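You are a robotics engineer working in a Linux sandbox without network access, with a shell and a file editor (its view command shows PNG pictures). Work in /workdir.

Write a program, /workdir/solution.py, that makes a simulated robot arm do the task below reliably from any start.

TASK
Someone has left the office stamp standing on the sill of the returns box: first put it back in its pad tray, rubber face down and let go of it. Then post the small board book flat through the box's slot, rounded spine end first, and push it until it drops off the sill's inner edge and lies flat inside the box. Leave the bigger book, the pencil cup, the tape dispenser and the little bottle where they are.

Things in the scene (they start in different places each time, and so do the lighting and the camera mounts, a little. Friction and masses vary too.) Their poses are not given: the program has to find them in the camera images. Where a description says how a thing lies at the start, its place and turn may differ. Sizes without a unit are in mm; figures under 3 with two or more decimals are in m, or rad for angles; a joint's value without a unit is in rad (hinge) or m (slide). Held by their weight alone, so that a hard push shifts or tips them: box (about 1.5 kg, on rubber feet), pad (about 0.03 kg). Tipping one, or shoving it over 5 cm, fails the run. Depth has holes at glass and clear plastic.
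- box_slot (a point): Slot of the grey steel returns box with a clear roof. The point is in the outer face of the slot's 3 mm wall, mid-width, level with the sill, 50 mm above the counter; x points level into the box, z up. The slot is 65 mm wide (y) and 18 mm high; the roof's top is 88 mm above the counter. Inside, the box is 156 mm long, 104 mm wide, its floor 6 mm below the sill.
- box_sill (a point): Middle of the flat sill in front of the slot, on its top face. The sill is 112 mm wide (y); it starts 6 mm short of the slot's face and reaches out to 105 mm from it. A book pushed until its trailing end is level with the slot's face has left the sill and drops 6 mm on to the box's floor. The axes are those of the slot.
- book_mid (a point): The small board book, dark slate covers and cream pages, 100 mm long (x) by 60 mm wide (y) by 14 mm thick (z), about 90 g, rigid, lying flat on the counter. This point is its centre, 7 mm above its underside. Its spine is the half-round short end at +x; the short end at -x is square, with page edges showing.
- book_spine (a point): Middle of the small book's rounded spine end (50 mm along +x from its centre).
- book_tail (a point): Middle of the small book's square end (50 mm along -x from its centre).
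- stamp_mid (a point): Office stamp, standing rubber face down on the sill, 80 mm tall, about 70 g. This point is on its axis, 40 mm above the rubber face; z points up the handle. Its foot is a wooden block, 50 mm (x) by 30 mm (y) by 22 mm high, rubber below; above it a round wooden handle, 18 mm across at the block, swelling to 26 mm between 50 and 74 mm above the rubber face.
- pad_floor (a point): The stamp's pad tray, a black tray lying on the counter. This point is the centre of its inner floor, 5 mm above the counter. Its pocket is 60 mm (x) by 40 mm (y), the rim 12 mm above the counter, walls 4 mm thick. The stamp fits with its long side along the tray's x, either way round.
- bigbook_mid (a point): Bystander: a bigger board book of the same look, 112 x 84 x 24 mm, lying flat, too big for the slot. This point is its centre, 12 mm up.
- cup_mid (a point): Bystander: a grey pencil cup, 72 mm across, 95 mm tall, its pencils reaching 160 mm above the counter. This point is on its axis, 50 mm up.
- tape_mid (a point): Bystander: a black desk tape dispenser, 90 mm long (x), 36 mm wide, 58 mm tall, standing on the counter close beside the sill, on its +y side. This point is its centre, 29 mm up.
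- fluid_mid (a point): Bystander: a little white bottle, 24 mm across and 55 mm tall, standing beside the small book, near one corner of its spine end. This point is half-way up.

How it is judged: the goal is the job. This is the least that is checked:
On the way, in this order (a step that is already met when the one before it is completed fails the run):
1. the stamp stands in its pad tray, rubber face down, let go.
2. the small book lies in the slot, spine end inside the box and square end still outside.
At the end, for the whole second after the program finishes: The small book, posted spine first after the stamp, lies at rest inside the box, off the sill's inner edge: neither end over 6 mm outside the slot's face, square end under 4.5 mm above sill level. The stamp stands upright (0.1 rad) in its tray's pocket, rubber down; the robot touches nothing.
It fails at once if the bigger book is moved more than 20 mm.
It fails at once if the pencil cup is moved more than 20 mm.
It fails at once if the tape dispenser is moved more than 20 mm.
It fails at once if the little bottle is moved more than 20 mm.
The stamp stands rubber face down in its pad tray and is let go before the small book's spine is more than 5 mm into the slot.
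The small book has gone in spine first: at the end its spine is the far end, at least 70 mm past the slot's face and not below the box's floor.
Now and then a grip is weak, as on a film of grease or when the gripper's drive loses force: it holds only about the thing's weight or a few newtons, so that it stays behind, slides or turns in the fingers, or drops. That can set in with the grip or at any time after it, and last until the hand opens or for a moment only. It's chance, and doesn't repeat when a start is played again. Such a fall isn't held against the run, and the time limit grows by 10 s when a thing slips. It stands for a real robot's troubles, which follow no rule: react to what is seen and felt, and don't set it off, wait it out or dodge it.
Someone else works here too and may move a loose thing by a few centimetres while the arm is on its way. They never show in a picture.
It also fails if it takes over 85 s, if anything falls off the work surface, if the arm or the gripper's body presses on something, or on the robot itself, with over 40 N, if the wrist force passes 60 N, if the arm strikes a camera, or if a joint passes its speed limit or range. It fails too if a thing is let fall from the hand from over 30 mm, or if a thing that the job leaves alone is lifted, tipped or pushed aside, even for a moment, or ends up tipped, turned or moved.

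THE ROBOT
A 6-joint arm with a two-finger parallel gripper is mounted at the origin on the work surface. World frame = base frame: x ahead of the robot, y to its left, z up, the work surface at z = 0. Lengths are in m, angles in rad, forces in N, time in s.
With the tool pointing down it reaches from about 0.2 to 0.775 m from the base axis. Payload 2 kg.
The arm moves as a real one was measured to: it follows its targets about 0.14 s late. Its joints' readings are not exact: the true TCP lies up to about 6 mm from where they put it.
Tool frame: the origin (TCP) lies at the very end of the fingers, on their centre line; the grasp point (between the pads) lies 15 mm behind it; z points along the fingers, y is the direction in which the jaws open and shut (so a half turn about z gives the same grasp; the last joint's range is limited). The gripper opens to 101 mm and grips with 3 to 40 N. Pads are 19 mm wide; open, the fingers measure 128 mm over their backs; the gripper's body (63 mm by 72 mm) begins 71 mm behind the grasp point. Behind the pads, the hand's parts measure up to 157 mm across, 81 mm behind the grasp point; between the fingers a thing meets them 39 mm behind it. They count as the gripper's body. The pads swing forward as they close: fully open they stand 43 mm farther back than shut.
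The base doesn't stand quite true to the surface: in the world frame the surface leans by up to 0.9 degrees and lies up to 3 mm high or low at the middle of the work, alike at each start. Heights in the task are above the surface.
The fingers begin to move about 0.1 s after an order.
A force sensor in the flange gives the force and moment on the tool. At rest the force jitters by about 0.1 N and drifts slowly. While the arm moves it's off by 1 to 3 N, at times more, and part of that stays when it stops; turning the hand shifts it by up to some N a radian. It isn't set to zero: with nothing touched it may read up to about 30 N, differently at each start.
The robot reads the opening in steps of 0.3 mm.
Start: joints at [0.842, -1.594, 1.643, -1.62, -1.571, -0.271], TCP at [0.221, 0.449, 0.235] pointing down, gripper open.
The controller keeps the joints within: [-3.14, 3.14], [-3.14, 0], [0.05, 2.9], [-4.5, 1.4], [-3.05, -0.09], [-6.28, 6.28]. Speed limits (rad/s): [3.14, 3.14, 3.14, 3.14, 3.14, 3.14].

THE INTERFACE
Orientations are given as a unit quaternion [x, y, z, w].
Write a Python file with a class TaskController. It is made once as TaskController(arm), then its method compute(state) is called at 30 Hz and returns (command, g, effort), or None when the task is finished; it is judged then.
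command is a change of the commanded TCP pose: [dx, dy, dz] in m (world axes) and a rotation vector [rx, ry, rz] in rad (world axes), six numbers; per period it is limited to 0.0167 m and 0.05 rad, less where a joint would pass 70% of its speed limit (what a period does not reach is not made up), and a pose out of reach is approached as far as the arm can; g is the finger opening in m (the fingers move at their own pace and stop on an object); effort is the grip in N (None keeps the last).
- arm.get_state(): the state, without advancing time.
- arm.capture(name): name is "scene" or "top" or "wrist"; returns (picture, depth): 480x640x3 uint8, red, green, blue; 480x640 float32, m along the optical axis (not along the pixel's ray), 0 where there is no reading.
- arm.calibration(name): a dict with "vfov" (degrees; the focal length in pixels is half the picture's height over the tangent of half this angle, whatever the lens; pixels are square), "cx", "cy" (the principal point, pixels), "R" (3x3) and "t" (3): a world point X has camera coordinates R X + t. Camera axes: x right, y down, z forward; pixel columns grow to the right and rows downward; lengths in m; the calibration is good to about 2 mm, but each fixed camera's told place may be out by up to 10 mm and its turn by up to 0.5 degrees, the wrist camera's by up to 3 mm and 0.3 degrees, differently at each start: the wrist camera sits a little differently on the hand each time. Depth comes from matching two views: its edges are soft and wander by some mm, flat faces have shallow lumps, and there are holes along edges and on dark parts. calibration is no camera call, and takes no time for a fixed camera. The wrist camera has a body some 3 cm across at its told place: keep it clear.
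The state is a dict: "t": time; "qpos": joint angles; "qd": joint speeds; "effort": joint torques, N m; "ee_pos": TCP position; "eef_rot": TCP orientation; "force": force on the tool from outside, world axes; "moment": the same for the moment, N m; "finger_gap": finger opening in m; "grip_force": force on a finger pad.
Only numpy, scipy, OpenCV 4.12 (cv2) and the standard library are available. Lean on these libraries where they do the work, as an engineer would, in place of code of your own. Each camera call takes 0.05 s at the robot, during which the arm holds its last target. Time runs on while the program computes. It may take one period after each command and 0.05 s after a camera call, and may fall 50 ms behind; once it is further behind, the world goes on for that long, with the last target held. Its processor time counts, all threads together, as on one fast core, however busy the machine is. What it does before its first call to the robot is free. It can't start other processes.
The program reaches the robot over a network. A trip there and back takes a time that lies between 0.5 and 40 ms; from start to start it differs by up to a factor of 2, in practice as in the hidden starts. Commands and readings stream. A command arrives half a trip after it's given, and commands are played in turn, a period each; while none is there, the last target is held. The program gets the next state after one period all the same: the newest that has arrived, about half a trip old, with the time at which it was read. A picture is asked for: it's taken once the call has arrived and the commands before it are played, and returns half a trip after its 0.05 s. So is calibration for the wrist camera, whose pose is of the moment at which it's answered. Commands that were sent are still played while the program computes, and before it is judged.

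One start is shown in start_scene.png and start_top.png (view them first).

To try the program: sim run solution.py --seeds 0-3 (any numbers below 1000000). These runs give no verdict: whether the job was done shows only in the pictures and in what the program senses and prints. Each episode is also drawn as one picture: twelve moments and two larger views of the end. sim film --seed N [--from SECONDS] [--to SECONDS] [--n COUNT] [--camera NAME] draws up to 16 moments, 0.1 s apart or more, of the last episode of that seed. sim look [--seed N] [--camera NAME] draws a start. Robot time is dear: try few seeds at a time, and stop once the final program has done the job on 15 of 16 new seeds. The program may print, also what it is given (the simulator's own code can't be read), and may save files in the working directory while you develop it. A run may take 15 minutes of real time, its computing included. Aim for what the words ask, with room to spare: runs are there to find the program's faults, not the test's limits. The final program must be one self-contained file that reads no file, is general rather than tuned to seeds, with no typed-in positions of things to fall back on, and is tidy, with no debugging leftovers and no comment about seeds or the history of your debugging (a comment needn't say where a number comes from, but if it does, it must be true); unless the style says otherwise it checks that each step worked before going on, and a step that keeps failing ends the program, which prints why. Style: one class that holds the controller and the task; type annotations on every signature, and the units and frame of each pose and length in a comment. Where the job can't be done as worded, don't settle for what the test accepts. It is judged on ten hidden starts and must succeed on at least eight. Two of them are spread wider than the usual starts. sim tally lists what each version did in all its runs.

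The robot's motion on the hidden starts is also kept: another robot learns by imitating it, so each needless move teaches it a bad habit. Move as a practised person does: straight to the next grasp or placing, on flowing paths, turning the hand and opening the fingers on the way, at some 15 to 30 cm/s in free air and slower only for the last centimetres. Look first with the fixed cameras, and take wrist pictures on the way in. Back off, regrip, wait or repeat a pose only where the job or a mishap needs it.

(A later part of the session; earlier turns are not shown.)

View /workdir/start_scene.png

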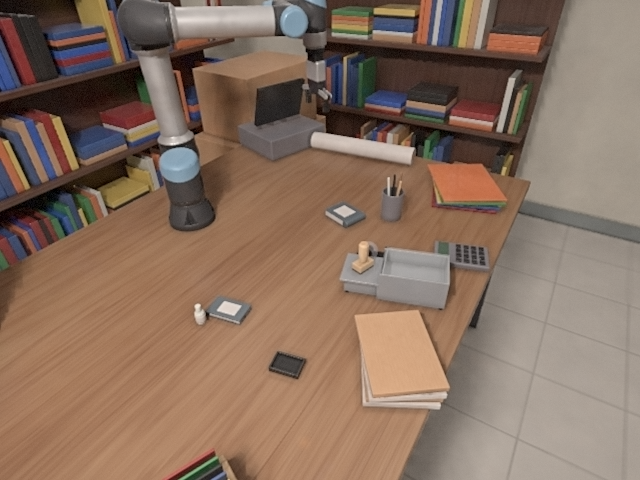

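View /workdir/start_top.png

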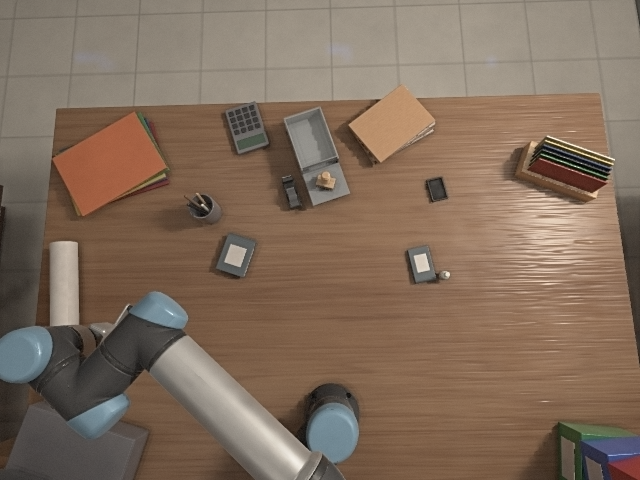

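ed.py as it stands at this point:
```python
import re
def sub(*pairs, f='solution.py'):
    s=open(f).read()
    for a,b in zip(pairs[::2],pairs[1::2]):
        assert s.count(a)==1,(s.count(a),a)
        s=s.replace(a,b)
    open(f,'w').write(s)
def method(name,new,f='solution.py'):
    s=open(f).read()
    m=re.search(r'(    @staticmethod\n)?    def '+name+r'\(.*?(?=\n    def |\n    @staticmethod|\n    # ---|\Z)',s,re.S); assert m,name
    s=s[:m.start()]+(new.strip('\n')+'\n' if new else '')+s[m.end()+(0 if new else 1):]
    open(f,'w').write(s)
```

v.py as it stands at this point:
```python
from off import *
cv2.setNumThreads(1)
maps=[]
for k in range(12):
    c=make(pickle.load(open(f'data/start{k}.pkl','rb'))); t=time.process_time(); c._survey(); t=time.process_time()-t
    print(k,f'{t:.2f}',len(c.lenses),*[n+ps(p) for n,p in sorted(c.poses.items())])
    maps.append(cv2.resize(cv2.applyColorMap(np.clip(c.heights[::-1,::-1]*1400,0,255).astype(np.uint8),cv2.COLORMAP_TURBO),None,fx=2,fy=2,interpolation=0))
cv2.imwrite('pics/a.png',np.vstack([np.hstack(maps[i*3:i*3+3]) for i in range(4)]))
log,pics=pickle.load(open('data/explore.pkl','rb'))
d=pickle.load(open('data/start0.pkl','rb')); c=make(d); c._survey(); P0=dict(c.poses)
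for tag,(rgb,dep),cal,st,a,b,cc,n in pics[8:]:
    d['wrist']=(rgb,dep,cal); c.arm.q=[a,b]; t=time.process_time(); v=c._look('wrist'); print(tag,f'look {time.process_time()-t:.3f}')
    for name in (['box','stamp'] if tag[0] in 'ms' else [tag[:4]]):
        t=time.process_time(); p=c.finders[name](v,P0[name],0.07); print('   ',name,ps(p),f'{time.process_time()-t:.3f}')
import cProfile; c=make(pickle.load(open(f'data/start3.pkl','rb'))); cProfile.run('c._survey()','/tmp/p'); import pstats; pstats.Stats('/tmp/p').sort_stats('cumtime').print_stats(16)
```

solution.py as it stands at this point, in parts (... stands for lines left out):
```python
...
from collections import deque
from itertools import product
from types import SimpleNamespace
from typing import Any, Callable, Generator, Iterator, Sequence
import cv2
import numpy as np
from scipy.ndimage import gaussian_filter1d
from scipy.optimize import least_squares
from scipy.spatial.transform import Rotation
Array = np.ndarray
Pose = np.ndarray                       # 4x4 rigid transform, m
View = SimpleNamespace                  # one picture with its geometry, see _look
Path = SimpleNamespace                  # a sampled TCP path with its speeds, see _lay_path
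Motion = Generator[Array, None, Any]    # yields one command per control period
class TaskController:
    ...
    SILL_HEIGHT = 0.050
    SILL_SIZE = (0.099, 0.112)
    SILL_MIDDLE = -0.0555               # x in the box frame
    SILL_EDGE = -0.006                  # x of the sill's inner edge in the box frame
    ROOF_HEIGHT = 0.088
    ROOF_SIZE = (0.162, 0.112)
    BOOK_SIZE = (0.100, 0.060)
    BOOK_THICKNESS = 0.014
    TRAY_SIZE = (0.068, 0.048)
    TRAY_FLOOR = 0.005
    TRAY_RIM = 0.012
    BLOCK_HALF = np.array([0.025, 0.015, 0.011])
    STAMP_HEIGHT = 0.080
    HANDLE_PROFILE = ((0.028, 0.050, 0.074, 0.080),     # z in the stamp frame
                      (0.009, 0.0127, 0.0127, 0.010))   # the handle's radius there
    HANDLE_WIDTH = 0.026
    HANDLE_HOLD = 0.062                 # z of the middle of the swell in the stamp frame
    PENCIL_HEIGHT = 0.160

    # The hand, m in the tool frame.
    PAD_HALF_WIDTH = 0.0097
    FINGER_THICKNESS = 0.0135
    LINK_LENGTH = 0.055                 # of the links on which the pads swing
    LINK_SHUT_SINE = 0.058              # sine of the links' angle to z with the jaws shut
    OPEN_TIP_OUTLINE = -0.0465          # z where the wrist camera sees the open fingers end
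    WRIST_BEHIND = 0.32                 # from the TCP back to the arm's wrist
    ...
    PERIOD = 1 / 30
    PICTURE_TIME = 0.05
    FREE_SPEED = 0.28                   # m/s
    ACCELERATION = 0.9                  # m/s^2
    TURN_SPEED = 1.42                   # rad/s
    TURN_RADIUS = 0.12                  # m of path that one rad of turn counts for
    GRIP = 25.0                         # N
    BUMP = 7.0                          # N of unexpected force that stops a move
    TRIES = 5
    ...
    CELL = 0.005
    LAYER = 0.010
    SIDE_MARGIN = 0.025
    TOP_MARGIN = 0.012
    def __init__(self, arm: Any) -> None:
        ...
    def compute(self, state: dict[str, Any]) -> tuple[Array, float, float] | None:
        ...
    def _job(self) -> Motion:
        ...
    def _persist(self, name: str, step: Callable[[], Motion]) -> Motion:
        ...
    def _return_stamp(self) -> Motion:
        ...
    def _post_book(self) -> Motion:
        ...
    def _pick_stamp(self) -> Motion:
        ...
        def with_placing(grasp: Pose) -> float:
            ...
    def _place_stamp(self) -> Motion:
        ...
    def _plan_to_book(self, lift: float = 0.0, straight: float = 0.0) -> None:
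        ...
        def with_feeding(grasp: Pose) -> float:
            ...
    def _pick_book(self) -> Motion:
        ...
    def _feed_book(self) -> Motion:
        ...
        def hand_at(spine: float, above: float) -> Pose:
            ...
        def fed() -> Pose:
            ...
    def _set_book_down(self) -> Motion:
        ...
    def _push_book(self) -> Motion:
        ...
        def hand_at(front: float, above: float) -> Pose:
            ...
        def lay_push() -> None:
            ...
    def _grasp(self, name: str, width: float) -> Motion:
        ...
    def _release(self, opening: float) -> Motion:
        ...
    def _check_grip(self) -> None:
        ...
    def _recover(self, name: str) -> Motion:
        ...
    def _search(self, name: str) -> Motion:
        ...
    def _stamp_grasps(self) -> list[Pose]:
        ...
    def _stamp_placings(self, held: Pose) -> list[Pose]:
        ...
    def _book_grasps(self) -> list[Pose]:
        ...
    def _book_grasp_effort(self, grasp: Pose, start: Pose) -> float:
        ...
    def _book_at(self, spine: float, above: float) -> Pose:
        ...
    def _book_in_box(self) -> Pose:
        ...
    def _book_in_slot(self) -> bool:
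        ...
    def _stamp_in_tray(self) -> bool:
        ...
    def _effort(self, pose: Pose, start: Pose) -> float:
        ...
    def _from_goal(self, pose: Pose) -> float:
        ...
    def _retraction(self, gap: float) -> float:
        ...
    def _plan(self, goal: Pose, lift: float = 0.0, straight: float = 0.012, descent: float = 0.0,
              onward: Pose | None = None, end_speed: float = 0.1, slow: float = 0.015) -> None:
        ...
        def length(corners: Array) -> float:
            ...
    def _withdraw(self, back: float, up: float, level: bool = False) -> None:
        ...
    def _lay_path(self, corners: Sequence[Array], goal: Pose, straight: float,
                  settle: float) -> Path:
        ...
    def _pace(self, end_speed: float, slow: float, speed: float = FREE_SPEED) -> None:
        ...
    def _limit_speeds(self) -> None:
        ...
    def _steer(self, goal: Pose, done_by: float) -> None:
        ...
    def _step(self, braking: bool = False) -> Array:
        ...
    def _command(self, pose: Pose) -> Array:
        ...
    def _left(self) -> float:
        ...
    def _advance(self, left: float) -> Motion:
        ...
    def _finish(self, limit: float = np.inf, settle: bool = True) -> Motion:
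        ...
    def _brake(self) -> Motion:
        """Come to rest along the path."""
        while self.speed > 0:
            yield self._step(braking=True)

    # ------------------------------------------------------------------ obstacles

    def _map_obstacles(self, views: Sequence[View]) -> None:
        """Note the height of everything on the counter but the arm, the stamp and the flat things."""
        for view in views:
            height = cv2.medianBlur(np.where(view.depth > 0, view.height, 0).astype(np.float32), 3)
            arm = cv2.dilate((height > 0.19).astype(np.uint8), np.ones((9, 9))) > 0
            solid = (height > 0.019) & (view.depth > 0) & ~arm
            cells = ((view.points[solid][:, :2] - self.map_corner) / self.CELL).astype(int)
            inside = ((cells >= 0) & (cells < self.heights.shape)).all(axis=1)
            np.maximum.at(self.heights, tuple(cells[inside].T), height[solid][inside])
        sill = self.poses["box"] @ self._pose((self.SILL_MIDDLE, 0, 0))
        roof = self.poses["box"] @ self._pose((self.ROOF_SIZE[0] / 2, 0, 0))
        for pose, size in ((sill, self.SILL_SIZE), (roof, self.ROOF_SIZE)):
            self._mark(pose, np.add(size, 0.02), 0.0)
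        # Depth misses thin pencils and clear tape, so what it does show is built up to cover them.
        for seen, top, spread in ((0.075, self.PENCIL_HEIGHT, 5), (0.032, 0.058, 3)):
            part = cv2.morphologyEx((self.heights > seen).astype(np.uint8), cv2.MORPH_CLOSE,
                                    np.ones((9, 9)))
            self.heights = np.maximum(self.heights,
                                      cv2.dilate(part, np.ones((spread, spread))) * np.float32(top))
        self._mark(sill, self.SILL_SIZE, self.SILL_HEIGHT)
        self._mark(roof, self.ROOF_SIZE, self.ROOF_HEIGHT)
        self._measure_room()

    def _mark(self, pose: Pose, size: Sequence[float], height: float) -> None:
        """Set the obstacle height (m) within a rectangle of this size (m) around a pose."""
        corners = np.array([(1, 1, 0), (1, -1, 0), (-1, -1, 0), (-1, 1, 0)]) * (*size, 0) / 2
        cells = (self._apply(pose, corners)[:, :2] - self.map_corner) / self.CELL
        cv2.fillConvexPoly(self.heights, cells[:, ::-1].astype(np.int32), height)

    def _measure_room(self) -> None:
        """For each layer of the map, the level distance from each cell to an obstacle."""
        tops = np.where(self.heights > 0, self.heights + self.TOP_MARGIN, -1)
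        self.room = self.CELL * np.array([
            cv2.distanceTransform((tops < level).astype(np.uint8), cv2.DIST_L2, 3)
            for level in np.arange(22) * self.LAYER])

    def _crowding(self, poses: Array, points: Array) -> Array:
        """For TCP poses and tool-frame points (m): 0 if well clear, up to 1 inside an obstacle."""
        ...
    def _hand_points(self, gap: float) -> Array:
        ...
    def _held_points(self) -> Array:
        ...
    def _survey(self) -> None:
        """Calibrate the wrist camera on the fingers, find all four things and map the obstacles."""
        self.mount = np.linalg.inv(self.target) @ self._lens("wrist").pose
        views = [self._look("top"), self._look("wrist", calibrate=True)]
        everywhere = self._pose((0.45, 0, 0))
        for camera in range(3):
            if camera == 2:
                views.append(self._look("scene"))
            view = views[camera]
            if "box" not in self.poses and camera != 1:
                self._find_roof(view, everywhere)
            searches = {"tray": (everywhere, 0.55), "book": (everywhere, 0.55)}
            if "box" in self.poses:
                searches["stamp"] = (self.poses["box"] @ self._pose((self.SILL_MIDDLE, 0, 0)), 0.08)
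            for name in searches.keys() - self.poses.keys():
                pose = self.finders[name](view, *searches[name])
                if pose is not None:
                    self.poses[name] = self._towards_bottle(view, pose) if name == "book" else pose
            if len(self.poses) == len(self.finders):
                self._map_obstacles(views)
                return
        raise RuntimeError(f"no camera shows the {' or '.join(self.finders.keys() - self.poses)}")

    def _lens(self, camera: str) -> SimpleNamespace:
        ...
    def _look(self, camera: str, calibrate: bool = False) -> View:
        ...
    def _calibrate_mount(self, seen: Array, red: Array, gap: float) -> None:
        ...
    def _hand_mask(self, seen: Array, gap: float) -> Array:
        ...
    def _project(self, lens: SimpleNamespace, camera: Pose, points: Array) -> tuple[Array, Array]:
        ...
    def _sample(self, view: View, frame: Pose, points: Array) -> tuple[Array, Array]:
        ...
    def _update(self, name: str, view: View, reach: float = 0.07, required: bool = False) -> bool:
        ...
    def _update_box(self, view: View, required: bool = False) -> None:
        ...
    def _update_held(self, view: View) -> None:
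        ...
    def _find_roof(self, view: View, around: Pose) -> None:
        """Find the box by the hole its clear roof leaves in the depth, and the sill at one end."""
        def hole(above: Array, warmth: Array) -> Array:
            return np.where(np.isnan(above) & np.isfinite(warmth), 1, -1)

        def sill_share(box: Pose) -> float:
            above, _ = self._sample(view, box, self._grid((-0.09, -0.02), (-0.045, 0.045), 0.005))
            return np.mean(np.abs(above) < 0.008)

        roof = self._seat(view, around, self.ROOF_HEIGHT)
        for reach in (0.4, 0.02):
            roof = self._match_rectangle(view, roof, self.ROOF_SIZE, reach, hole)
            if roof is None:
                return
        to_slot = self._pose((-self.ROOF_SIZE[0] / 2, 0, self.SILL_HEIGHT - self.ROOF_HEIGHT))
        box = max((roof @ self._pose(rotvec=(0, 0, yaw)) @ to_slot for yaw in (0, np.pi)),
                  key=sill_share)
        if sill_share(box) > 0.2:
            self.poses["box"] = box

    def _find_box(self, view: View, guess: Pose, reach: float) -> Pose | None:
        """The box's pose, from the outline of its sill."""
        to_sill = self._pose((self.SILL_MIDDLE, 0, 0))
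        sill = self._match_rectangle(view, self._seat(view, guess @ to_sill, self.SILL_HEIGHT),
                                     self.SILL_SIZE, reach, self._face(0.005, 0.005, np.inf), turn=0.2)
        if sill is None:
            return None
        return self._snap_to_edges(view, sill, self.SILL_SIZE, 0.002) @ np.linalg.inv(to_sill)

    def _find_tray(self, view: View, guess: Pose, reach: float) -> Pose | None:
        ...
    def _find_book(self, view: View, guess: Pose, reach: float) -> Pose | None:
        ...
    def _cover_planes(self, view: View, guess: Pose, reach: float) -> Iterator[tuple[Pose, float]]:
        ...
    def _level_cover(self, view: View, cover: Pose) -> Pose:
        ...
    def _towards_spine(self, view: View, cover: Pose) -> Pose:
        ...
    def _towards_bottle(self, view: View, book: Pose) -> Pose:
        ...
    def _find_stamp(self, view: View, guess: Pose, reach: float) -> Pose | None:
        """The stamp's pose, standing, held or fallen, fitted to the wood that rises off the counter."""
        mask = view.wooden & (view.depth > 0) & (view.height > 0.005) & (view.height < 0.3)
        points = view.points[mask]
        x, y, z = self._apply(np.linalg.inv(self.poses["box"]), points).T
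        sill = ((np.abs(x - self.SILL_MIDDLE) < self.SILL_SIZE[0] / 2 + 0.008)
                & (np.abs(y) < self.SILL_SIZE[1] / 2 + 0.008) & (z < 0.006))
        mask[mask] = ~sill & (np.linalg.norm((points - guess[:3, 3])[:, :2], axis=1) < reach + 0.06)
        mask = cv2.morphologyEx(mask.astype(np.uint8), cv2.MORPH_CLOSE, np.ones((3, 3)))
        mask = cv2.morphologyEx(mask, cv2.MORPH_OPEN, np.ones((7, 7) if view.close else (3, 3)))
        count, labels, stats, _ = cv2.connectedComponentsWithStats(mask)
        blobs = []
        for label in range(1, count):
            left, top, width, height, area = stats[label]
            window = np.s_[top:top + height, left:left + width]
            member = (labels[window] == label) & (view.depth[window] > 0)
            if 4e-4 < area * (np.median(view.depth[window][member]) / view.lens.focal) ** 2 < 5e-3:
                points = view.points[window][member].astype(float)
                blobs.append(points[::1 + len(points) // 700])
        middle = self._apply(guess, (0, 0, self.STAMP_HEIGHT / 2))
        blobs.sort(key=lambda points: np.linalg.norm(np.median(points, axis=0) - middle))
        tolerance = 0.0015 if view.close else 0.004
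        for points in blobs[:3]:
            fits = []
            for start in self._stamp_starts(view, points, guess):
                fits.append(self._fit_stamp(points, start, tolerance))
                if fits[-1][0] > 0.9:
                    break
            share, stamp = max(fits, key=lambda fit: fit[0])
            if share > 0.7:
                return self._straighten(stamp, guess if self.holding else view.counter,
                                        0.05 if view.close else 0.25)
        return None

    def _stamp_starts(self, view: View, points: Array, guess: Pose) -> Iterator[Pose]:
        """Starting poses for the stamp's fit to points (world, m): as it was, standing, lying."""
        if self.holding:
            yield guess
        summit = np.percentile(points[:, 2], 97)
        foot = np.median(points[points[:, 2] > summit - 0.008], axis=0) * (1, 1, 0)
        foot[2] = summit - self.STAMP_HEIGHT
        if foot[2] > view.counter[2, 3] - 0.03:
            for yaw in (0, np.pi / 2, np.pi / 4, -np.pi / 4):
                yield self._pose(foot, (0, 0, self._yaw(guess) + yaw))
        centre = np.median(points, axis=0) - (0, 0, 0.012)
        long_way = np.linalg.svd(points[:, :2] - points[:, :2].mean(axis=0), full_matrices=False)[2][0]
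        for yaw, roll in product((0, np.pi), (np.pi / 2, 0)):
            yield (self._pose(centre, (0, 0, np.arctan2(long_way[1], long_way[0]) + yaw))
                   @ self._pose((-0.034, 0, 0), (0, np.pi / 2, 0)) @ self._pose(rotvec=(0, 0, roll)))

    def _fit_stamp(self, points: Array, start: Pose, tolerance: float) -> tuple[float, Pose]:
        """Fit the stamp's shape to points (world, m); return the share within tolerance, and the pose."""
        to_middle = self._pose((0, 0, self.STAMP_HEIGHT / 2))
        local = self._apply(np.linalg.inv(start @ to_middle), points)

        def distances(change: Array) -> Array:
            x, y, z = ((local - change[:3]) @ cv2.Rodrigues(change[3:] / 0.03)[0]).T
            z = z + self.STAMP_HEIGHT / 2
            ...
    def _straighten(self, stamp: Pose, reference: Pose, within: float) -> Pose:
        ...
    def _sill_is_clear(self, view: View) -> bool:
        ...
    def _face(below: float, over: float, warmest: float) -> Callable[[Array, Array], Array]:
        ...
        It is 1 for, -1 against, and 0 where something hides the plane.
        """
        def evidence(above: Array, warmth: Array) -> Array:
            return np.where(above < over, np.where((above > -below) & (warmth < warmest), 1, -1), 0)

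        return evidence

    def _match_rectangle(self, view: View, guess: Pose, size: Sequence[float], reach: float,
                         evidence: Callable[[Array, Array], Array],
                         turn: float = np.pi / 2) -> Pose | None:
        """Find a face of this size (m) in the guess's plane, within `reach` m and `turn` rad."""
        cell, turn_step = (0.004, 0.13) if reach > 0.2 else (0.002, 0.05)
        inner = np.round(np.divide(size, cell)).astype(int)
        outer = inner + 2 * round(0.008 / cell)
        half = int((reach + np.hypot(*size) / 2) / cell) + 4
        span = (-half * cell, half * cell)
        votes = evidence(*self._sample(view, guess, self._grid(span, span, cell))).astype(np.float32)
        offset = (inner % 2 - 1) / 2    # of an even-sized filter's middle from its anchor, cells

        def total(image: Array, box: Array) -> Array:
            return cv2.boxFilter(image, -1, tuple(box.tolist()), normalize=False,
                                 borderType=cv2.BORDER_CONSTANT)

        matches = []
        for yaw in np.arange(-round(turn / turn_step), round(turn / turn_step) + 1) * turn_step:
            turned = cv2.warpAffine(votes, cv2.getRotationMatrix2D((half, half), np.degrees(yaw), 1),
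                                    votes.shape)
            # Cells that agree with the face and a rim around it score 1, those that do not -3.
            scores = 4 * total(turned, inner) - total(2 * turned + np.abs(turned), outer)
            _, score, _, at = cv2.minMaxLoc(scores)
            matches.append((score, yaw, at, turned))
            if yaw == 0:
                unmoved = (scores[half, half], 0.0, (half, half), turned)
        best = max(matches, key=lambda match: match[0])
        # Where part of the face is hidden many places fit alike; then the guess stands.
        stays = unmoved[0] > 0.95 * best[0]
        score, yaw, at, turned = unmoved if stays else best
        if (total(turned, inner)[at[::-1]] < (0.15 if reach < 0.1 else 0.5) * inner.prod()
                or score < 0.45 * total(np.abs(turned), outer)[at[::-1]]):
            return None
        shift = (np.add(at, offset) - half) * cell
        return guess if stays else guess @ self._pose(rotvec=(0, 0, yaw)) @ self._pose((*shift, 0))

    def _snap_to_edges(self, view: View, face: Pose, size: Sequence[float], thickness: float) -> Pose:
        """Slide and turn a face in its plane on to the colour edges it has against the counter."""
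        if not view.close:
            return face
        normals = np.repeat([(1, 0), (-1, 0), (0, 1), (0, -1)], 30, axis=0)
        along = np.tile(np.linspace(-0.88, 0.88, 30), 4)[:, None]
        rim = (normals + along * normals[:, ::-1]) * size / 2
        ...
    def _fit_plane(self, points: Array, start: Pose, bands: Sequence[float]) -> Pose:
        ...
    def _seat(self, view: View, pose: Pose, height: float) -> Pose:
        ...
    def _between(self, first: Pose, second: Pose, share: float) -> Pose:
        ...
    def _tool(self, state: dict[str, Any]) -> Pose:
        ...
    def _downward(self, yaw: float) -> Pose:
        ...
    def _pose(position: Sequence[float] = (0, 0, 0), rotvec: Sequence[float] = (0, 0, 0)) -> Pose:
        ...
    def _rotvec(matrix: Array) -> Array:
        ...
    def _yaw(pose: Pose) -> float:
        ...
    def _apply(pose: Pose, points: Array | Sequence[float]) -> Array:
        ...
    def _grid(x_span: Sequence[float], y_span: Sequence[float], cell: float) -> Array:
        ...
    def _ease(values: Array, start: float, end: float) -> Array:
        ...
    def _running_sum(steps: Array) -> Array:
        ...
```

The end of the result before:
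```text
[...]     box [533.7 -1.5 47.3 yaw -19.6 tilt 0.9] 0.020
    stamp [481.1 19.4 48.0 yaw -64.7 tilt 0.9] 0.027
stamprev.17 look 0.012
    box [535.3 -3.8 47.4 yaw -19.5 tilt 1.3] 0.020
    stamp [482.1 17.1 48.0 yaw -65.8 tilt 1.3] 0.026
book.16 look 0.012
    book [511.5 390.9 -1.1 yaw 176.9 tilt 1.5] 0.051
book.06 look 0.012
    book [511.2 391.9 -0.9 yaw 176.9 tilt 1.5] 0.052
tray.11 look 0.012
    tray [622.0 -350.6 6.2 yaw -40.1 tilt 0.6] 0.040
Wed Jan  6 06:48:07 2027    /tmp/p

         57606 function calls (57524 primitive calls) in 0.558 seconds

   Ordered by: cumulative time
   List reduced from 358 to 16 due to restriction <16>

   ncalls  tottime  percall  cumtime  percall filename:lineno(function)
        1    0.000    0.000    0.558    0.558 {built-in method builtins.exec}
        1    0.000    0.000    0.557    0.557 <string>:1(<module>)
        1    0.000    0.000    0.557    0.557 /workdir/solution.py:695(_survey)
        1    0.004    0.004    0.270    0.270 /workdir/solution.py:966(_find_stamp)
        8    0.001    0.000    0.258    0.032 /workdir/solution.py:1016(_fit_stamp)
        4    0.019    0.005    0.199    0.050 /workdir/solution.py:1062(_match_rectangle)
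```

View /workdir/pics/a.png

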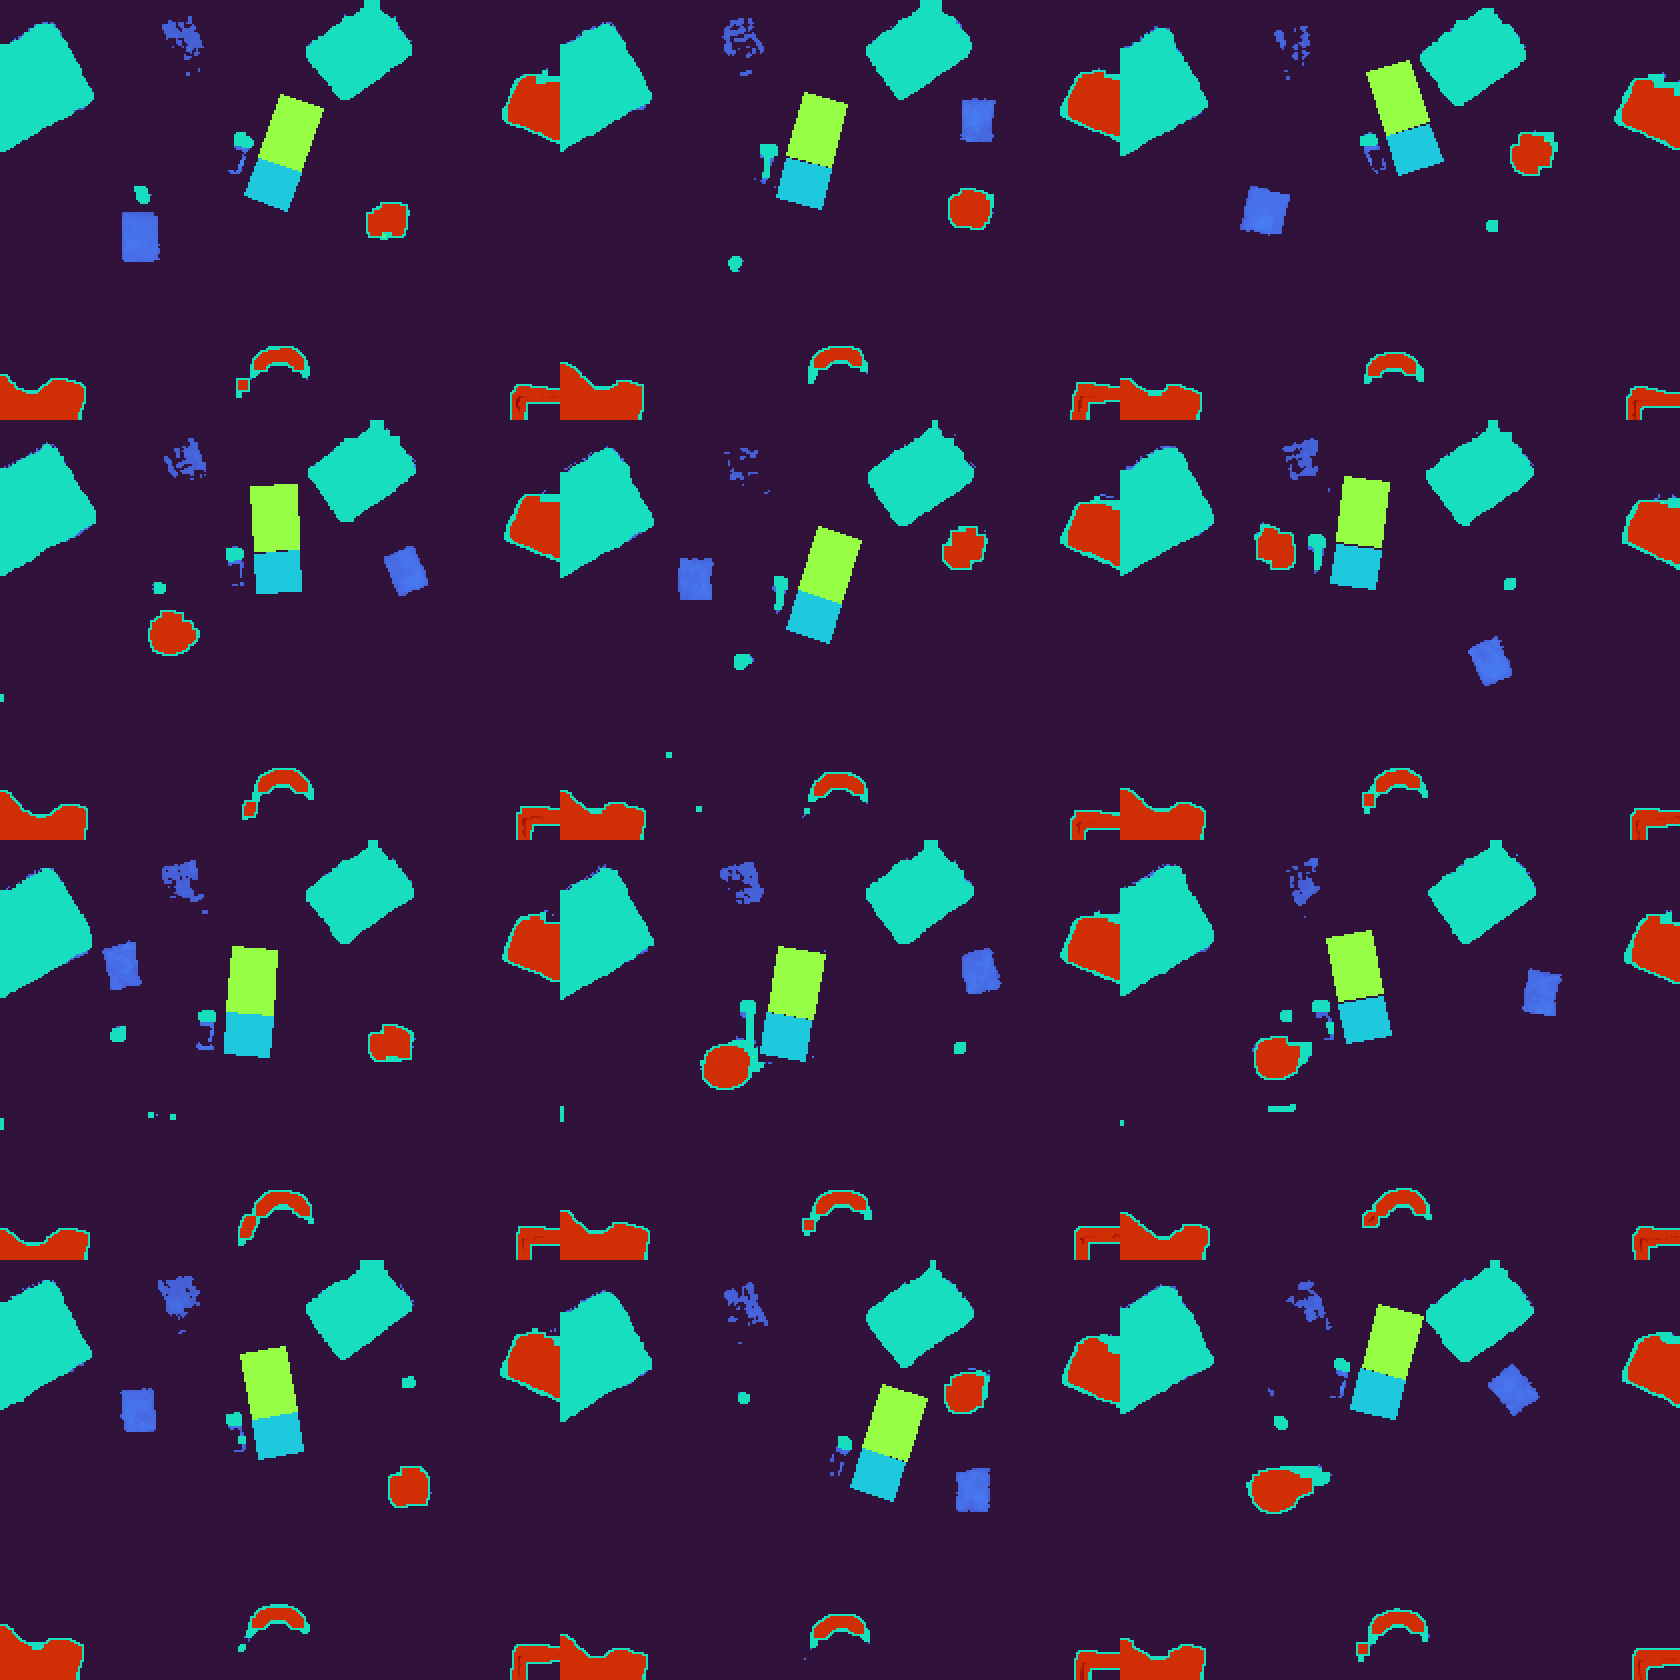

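```bash
cd /workdir; cat > e.py <<'E'
from ed import *
method('_map_obstacles','''
    def _map_obstacles(self, views: Sequence[View]) -> None:
        """Note the height of all that stands on the counter, but for the stamp and flat things."""
        square = np.ones((3, 3))
        for view in views:
            arm = cv2.dilate(((view.height > 0.19) & (view.depth > 0)).astype(np.uint8), square,
                             iterations=5) > 0
            solid = (view.height > 0.019) & (view.depth > 0) & ~arm
            if view.close:
                solid &= cv2.morphologyEx(view.depth, cv2.MORPH_GRADIENT, square) < 0.006
            points = np.column_stack([view.points[solid][:, :2], view.height[solid]])
            if view is views[0]:
                # A hole in the overhead depth is clear plastic, such as the roll of tape.
                holes = cv2.morphologyEx((view.depth == 0).astype(np.uint8), cv2.MORPH_OPEN, square)
                rays = view.lens.rays[(holes > 0) & ~arm] @ view.camera[:3, :3].T
                clear = view.camera[:3, 3] + rays * (self.TAPE_HEIGHT - view.camera[2, 3]) / rays[:, 2:]
                points = np.vstack([points, clear])
            cells = ((points[:, :2] - self.map_corner) / self.CELL).astype(int)
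            inside = ((cells >= 0) & (cells < self.heights.shape)).all(axis=1)
            np.maximum.at(self.heights, tuple(cells[inside].T), points[inside, 2])
        sill = self.poses["box"] @ self._pose((self.SILL_MIDDLE, 0, 0))
        roof = self.poses["box"] @ self._pose((self.ROOF_SIZE[0] / 2, 0, 0))
        for pose, size in ((sill, self.SILL_SIZE), (roof, self.ROOF_SIZE)):
            self._mark(pose, np.add(size, 0.02), 0.0)
        # Depth blunts thin things, so the bottle and the pencils are built up to their full height.
        for seen, top in ((0.075, self.PENCIL_HEIGHT), (0.032, self.TAPE_HEIGHT)):
            part = cv2.morphologyEx((self.heights > seen).astype(np.uint8), cv2.MORPH_CLOSE, square,
                                    iterations=2)
            self.heights = np.maximum(self.heights, cv2.dilate(part, square) * np.float32(top))
        self._mark(sill, self.SILL_SIZE, self.SILL_HEIGHT)
        self._mark(roof, self.ROOF_SIZE, self.ROOF_HEIGHT)
        self._measure_room()
''')
method('_match_rectangle','''
    def _match_rectangle(self, view: View, guess: Pose, size: Sequence[float], reach: float,
                         evidence: Callable[[Array, Array], Array],
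                         turn: float = np.pi / 2) -> Pose | None:
        """Find a face of this size (m) in the guess's plane, within `reach` m and `turn` rad."""
        cell = 0.004 if reach > 0.2 else 0.002
        inner = np.round(np.divide(size, cell)).astype(int)
        outer = inner + 2 * round(0.008 / cell)
        half = int((reach + np.hypot(*size) / 2) / cell) + 4
        span = (-half * cell, half * cell)
        votes = evidence(*self._sample(view, guess, self._grid(span, span, cell))).astype(np.float32)

        def total(image: Array, box: Array) -> Array:
            return cv2.boxFilter(image, -1, tuple(box.tolist()), normalize=False,
                                 borderType=cv2.BORDER_CONSTANT)

        def match(yaw: float) -> SimpleNamespace:
            turned = cv2.warpAffine(votes, cv2.getRotationMatrix2D((half, half), np.degrees(yaw), 1),
                                    votes.shape, flags=cv2.INTER_NEAREST)
            # Cells that agree with the face and a rim around it score 1, those that do not -3.
            scores = 4 * total(turned, inner) - total(2 * turned + np.abs(turned), outer)
            _, score, _, at = cv2.minMaxLoc(scores)
            return SimpleNamespace(score=score, yaw=yaw, at=at[::-1], turned=turned, scores=scores)

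        unturned = match(0.0)
        coarse = [match(sign * yaw) for yaw in np.arange(0.16, turn + 0.08, 0.16) for sign in (-1, 1)]
        best = max([unturned, *coarse], key=lambda found: found.score)
        best = max([best, match(best.yaw - 0.053), match(best.yaw + 0.053)],
                   key=lambda found: found.score)
        pose = guess @ self._pose(rotvec=(0, 0, best.yaw)) @ self._pose(
            (*(np.array(best.at[::-1]) - half + (inner % 2 - 1) / 2) * cell, 0))
        # Where part of the face is hidden many places fit alike; then the guess stands.
        if unturned.scores[half, half] > 0.95 * best.score:
            best, pose, unturned.at = unturned, guess, (half, half)
        enough = total(best.turned, inner)[best.at] > (0.15 if reach < 0.1 else 0.5) * inner.prod()
        agrees = best.scores[best.at] > 0.45 * total(np.abs(best.turned), outer)[best.at]
        return pose if enough and agrees else None
''')
method('_stamp_starts','''
    def _stamp_starts(self, view: View, points: Array, guess: Pose) -> Iterator[Pose]:
        """Starting poses for the stamp's fit to points (world, m): as it was, standing, lying."""
        if self.holding:
            yield guess
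        low, summit = np.percentile(points[:, 2], (10, 97))
        if summit - low > 0.035:
            foot = np.median(points[points[:, 2] > summit - 0.008], axis=0)
            foot[2] = summit - self.STAMP_HEIGHT
            for yaw in (0, np.pi / 3, -np.pi / 3):
                yield self._pose(foot, (0, 0, self._yaw(guess) + yaw))
        if summit - low < 0.05:
            centre = np.median(points, axis=0) - (0, 0, 0.012)
            along = np.linalg.svd((points - points.mean(axis=0))[:, :2], full_matrices=False)[2][0]
            for yaw, roll in product((0, np.pi), (np.pi / 2, 0)):
                yield (self._pose(centre, (0, 0, np.arctan2(along[1], along[0]) + yaw))
                       @ self._pose((-0.034, 0, 0), (0, np.pi / 2, 0))
                       @ self._pose(rotvec=(0, 0, roll)))
''')
sub('def _stamp_starts(self, view: View, points','def _stamp_starts(self, points','self._stamp_starts(view, points','self._stamp_starts(points',
'    PENCIL_HEIGHT = 0.160\n','    PENCIL_HEIGHT = 0.160\n    TAPE_HEIGHT = 0.058\n')
E
python3 e.py; cat > wrap.py <<'E'

import pickle as _pk, time as _tm, os as _os
_Base=TaskController
def _ps(P): return f"[{P[0,3]*1e3:.1f} {P[1,3]*1e3:.1f} {P[2,3]*1e3:.1f} y{np.degrees(np.arctan2(P[1,0],P[0,0])):.1f} t{np.degrees(np.arccos(max(-1,min(1,abs(P[2,2]))))):.1f}]"
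class _Spy:
    def __init__(s,arm): s.a=arm; s.shots=[]; s.cal={}
    def get_state(s): return s.a.get_state()
    def calibration(s,n): s.cal[n]=s.a.calibration(n); return s.cal[n]
    def capture(s,n):
        b=s.a.get_state(); r=s.a.capture(n); s.shots.append(dict(name=n,rgb=r[0],dep=r[1].copy(),before=b,after=s.a.get_state())); return r
class TaskController(_Base):
    def __init__(s,arm):
        s.log=[]; s.lines=[]; super().__init__(_Spy(arm))
    def say(s,m): s.lines.append(f"{s.state['t']:.2f} {m}")
    def _look(s,camera,calibrate=False):
        v=super()._look(camera,calibrate); s.arm.shots[-1].update(poses={k:p.copy() for k,p in s.poses.items()},holding=s.holding,held=s.held.copy(),mount=s.mount.copy()); s.say(f'look#{len(s.arm.shots)-1} {camera} tcp {_ps(v.tool)}'); return v
    def _update(s,name,view,reach=0.07,required=False):
        old=s.poses[name]; ok=False
        try: ok=super()._update(name,view,reach,required); return ok
        finally: s.say(f'    {name} '+(f'{_ps(s.poses[name])} d{_ps(np.linalg.inv(old)@s.poses[name])}' if ok else 'NOT FOUND'))
    def _update_held(s,view):
        old=s.held; super()._update_held(view); s.say(f'    held {_ps(old)} -> '+(_ps(s.held) if s.held is not old else 'NOT FOUND'))
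    def _finish(s,limit=np.inf,settle=True):
        f0=np.median(s.forces,axis=0); n=len(s.log); r=yield from super()._finish(limit,settle)
        F=np.array([l[0]['force'] for l in s.log[n:]]+[s.state['force']]*2); F=(F[1:]+F[:-1])/2-f0
        s.say(f'finish limit {limit} hit {r} maxF {np.linalg.norm(F,axis=1).max():.1f} end {F[-1].round(1)} err {np.linalg.norm(s.state["ee_pos"]-s.target[:3,3])*1e3:.1f}'); return r
    def _grasp(s,name,width):
        yield from super()._grasp(name,width); s.say(f'grasped {name} gap {s.state["finger_gap"]*1e3:.1f} grip {s.state["grip_force"]:.1f}')
    def _recover(s,name):
        s.say('RECOVER'); yield from super()._recover(name)
    def compute(s,st):
        try: r=super().compute(st)
        except Exception:
            import traceback; print(traceback.format_exc()); r=None
        s.log.append((st,s.target.copy(),s.opening,s.holding))
        if r is None:
            key=f"{_os.environ.get('TAG','r')}{abs(hash(round(float(s.arm.cal['top']['t'][0]),6)))%100000:05d}"
            _pk.dump(dict(log=s.log,shots=s.arm.shots,cal=s.arm.cal,heights=s.heights,corner=s.map_corner,lines=s.lines),open(f'data/{key}.pkl','wb')); print('log',key)
            if VERBOSE: print('\n'.join(s.lines))
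        return r
E
cat > mk.sh <<'E'
(cat solution.py wrap.py; echo "VERBOSE=${1:-1}"; [ -n "$2" ] && cat $2) > dev.py
E
OMP_NUM_THREADS=1 OPENBLAS_NUM_THREADS=1 python3 v.py | head -34; wc solution.py; sh mk.sh; sim run dev.py --seeds 0
```

```text
0 0.32 2 book[522.9 392.7 7.0 yaw 177.0 tilt 0.0] box[541.5 0.7 50.0 yaw -21.4 tilt 0.0] stamp[490.4 18.8 48.6 yaw -60.2 tilt 0.0] tray[626.3 -351.3 5.0 yaw -42.8 tilt 0.0]
1 0.25 2 book[357.0 302.7 7.0 yaw 170.8 tilt 0.0] box[546.5 76.2 50.0 yaw -15.3 tilt 0.0] stamp[481.8 95.2 48.8 yaw -98.3 tilt 0.0] tray[563.7 330.9 5.0 yaw -27.5 tilt 0.0]
 1213  7595 67056 solution.py
seed 0: ran (22.42 s, 0.1 s of it while the program computed)
  peaks (forces smoothed over 0.04 s; joint_speed as a share of its limit): {'wrist_N': 5.8, 'joint_speed': 0.6}
  printed:
    13.3 s: the wrist camera does not show the box where it should be; recovering.
    14.9 s: the wrist camera does not show the box where it should be; recovering.
    16.5 s: the wrist camera does not show the box where it should be; recovering.
    18.2 s: the wrist camera does not show the box where it should be; recovering.
    Giving up: 5 tries failed, the last because the book has shifted in the fingers.
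    log r15995
    0.00 look#0 top tcp [221.0 448.5 235.0 y63.8 t0.0]
    0.00 look#1 wrist tcp [221.0 448.5 235.0 y63.8 t0.0]
    2.00 look#2 wrist tcp [440.9 97.0 191.6 y60.5 t0.0]
    2.00     box [532.0 -1.3 47.3 y-19.7 t1.3] d[-8.2 -5.4 -2.7 y1.7 t1.3]
    2.00     stamp [478.4 19.7 48.2 y114.3 t1.3] d[7.6 9.2 -0.4 y-3.0 t1.3]
    2.33 look#3 wrist tcp [475.2 37.5 163.0 y60.0 t0.5]
    2.33     box [533.1 -2.9 46.9 y-19.4 t1.3] d[1.6 -1.0 -0.5 y0.2 t0.1]
    2.33     stamp [480.1 18.2 47.8 y113.7 t1.3] d[-2.1 -0.9 -0.4 y-0.6 t0.1]
    2.86 finish limit 7.0 hit False maxF 2.5 end [-0.1 -0.6 -1. ] err 5.3
    3.42 grasped stamp gap 24.9 grip 24.0
    5.09 look#4 wrist tcp [570.6 -301.9 136.0 y81.3 t0.1]
    5.09     held [-0.0 -0.1 44.8 y-53.7 t0.0] -> [0.5 0.0 44.4 y-55.5 t0.0]
    5.09     tray [620.8 -354.3 5.6 y-40.0 t1.1] d[3.7 2.1 0.6 y2.8 t1.1]
    5.39 look#5 wrist tcp [609.6 -343.5 109.0 y83.6 t0.4]
    5.39     held [0.5 0.0 44.4 y-55.5 t0.0] -> [0.6 -0.2 44.4 y-54.9 t0.0]
    5.39     tray [621.0 -354.1 6.0 y-40.5 t1.1] d[-0.0 0.3 0.4 y-0.5 t0.0]
    6.09 finish limit 4.0 hit False maxF 0.9 end [ 0.2  0.2 -0.8] err 0.4
    6.59 look#6 wrist tcp [621.7 -353.9 73.3 y84.6 t1.1]
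    6.59     stamp [621.5 -354.2 5.4 y138.8 t1.1] d[-0.6 -0.3 -0.6 y-0.7 t0.0]
    6.59     tray [622.6 -352.8 6.4 y-40.2 t1.1] d[0.4 2.0 0.5 y0.2 t0.0]
    9.22 look#7 wrist tcp [522.5 306.8 84.3 y1.2 t0.0]
    9.22     book [511.3 390.1 -0.4 y177.4 t1.1] d[-2.0 0.7 -7.4 y0.5 t1.1]
    9.58 look#8 wrist tcp [521.5 378.0 48.4 y-2.5 t0.4]
    9.58     book [512.2 392.3 -0.9 y177.0 t1.1] d[-0.8 -2.3 -0.4 y-0.5 t0.1]
    10.12 finish limit 7.0 hit False maxF 2.4 end [ 1.3 -0.1 -1.6] err 4.5
    10.52 grasped book gap 59.1 grip 26.4
    12.85 look#9 wrist tcp [458.4 98.9 111.1 y148.9 t1.1]
    12.85     held [-20.2 0.1 -14.7 y-180.0 t0.0] -> [-20.1 0.0 -15.0 y180.0 t0.1]
    12.85     box [532.2 4.0 47.9 y-14.4 t1.4] d[-3.1 6.2 1.1 y5.0 t0.5]
    13.28 look#10 wrist tcp [439.7 31.5 71.2 y163.2 t1.3]
    13.28     held [-20.1 0.0 -15.0 y180.0 t0.1] -> [-20.1 0.0 -15.0 y180.0 t0.1]
    13.28     box NOT FOUND
    13.28 RECOVER
    14.12 finish limit inf hit False maxF 2.3 end [ 0.5 -0.1 -0.4] err 0.4
    14.48 look#11 wrist tcp [440.2 27.8 122.9 y165.0 t1.4]
    14.48     held [-20.1 0.0 -15.0 y180.0 t0.1] -> [-21.1 0.0 -15.0 y180.0 t0.1]
    14.48     box NOT FOUND
    14.92 look#12 wrist tcp [437.2 28.3 77.6 y165.5 t1.4]
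    14.92     held [-21.1 0.0 -15.0 y180.0 t0.1] -> [-20.1 0.0 -15.0 y180.0 t0.1]
    14.92     box NOT FOUND
    14.92 RECOVER
    15.74 finish limit inf hit False maxF 1.7 end [1.3 0.6 0.5] err 0.5
    16.11 look#13 wrist tcp [438.7 27.9 124.4 y165.6 t1.4]
    16.11     held [-20.1 0.0 -15.0 y180.0 t0.1] -> [-21.1 0.0 -15.0 y180.0 t0.1]
    16.11     box NOT FOUND
    16.54 look#14 wrist tcp [437.1 28.3 73.5 y165.6 t1.4]
    16.54     held [-21.1 0.0 -15.0 y180.0 t0.1] -> [-20.1 0.0 -15.0 y180.0 t0.2]
    16.54     box NOT FOUND
    16.54 RECOVER
    17.38 finish limit inf hit False maxF 2.1 end [ 0.5 -0.9 -0.5] err 0.4
    17.74 look#15 wrist tcp [438.8 27.9 123.8 y165.6 t1.4]
    17.74     held [-20.1 0.0 -15.0 y180.0 t0.2] -> [-24.9 0.0 -15.0 y180.0 t0.1]
    17.74     box NOT FOUND
    18.18 look#16 wrist tcp [435.1 28.8 74.2 y165.6 t1.4]
    18.18     held [-24.9 0.0 -15.0 y180.0 t0.1] -> [-20.1 0.0 -15.0 y180.0 t0.2]
    18.18     box NOT FOUND
    18.18 RECOVER
    19.01 finish limit inf hit False maxF 1.5 end [ 0.1 -0.2 -0.6] err 0.4
    19.38 look#17 wrist tcp [435.9 28.6 123.7 y165.6 t1.4]
    19.38     held [-20.1 0.0 -15.0 y180.0 t0.2] -> [-25.1 0.0 -15.0 y180.0 t0.1]
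    19.38     box NOT FOUND
    20.93 finish limit 4.0 hit False maxF 1.3 end [-0.4  0.4 -0.9] err 0.5
seed 0 drawn, picture: /workdir/pics/film_14_0.png
1 run
Traceback (most recent call last):
  File "/workdir/v.py", line 5, in <module>
    c=make(pickle.load(open(f'data/start{k}.pkl','rb'))); t=time.process_time(); c._survey(); t=time.process_time()-t
                                                                                 ~~~~~~~~~^^
  File "/workdir/solution.py", line 726, in _survey
    raise RuntimeError(f"no camera shows the {' or '.join(self.finders.keys() - self.poses)}")
RuntimeError: no camera shows the tray
```

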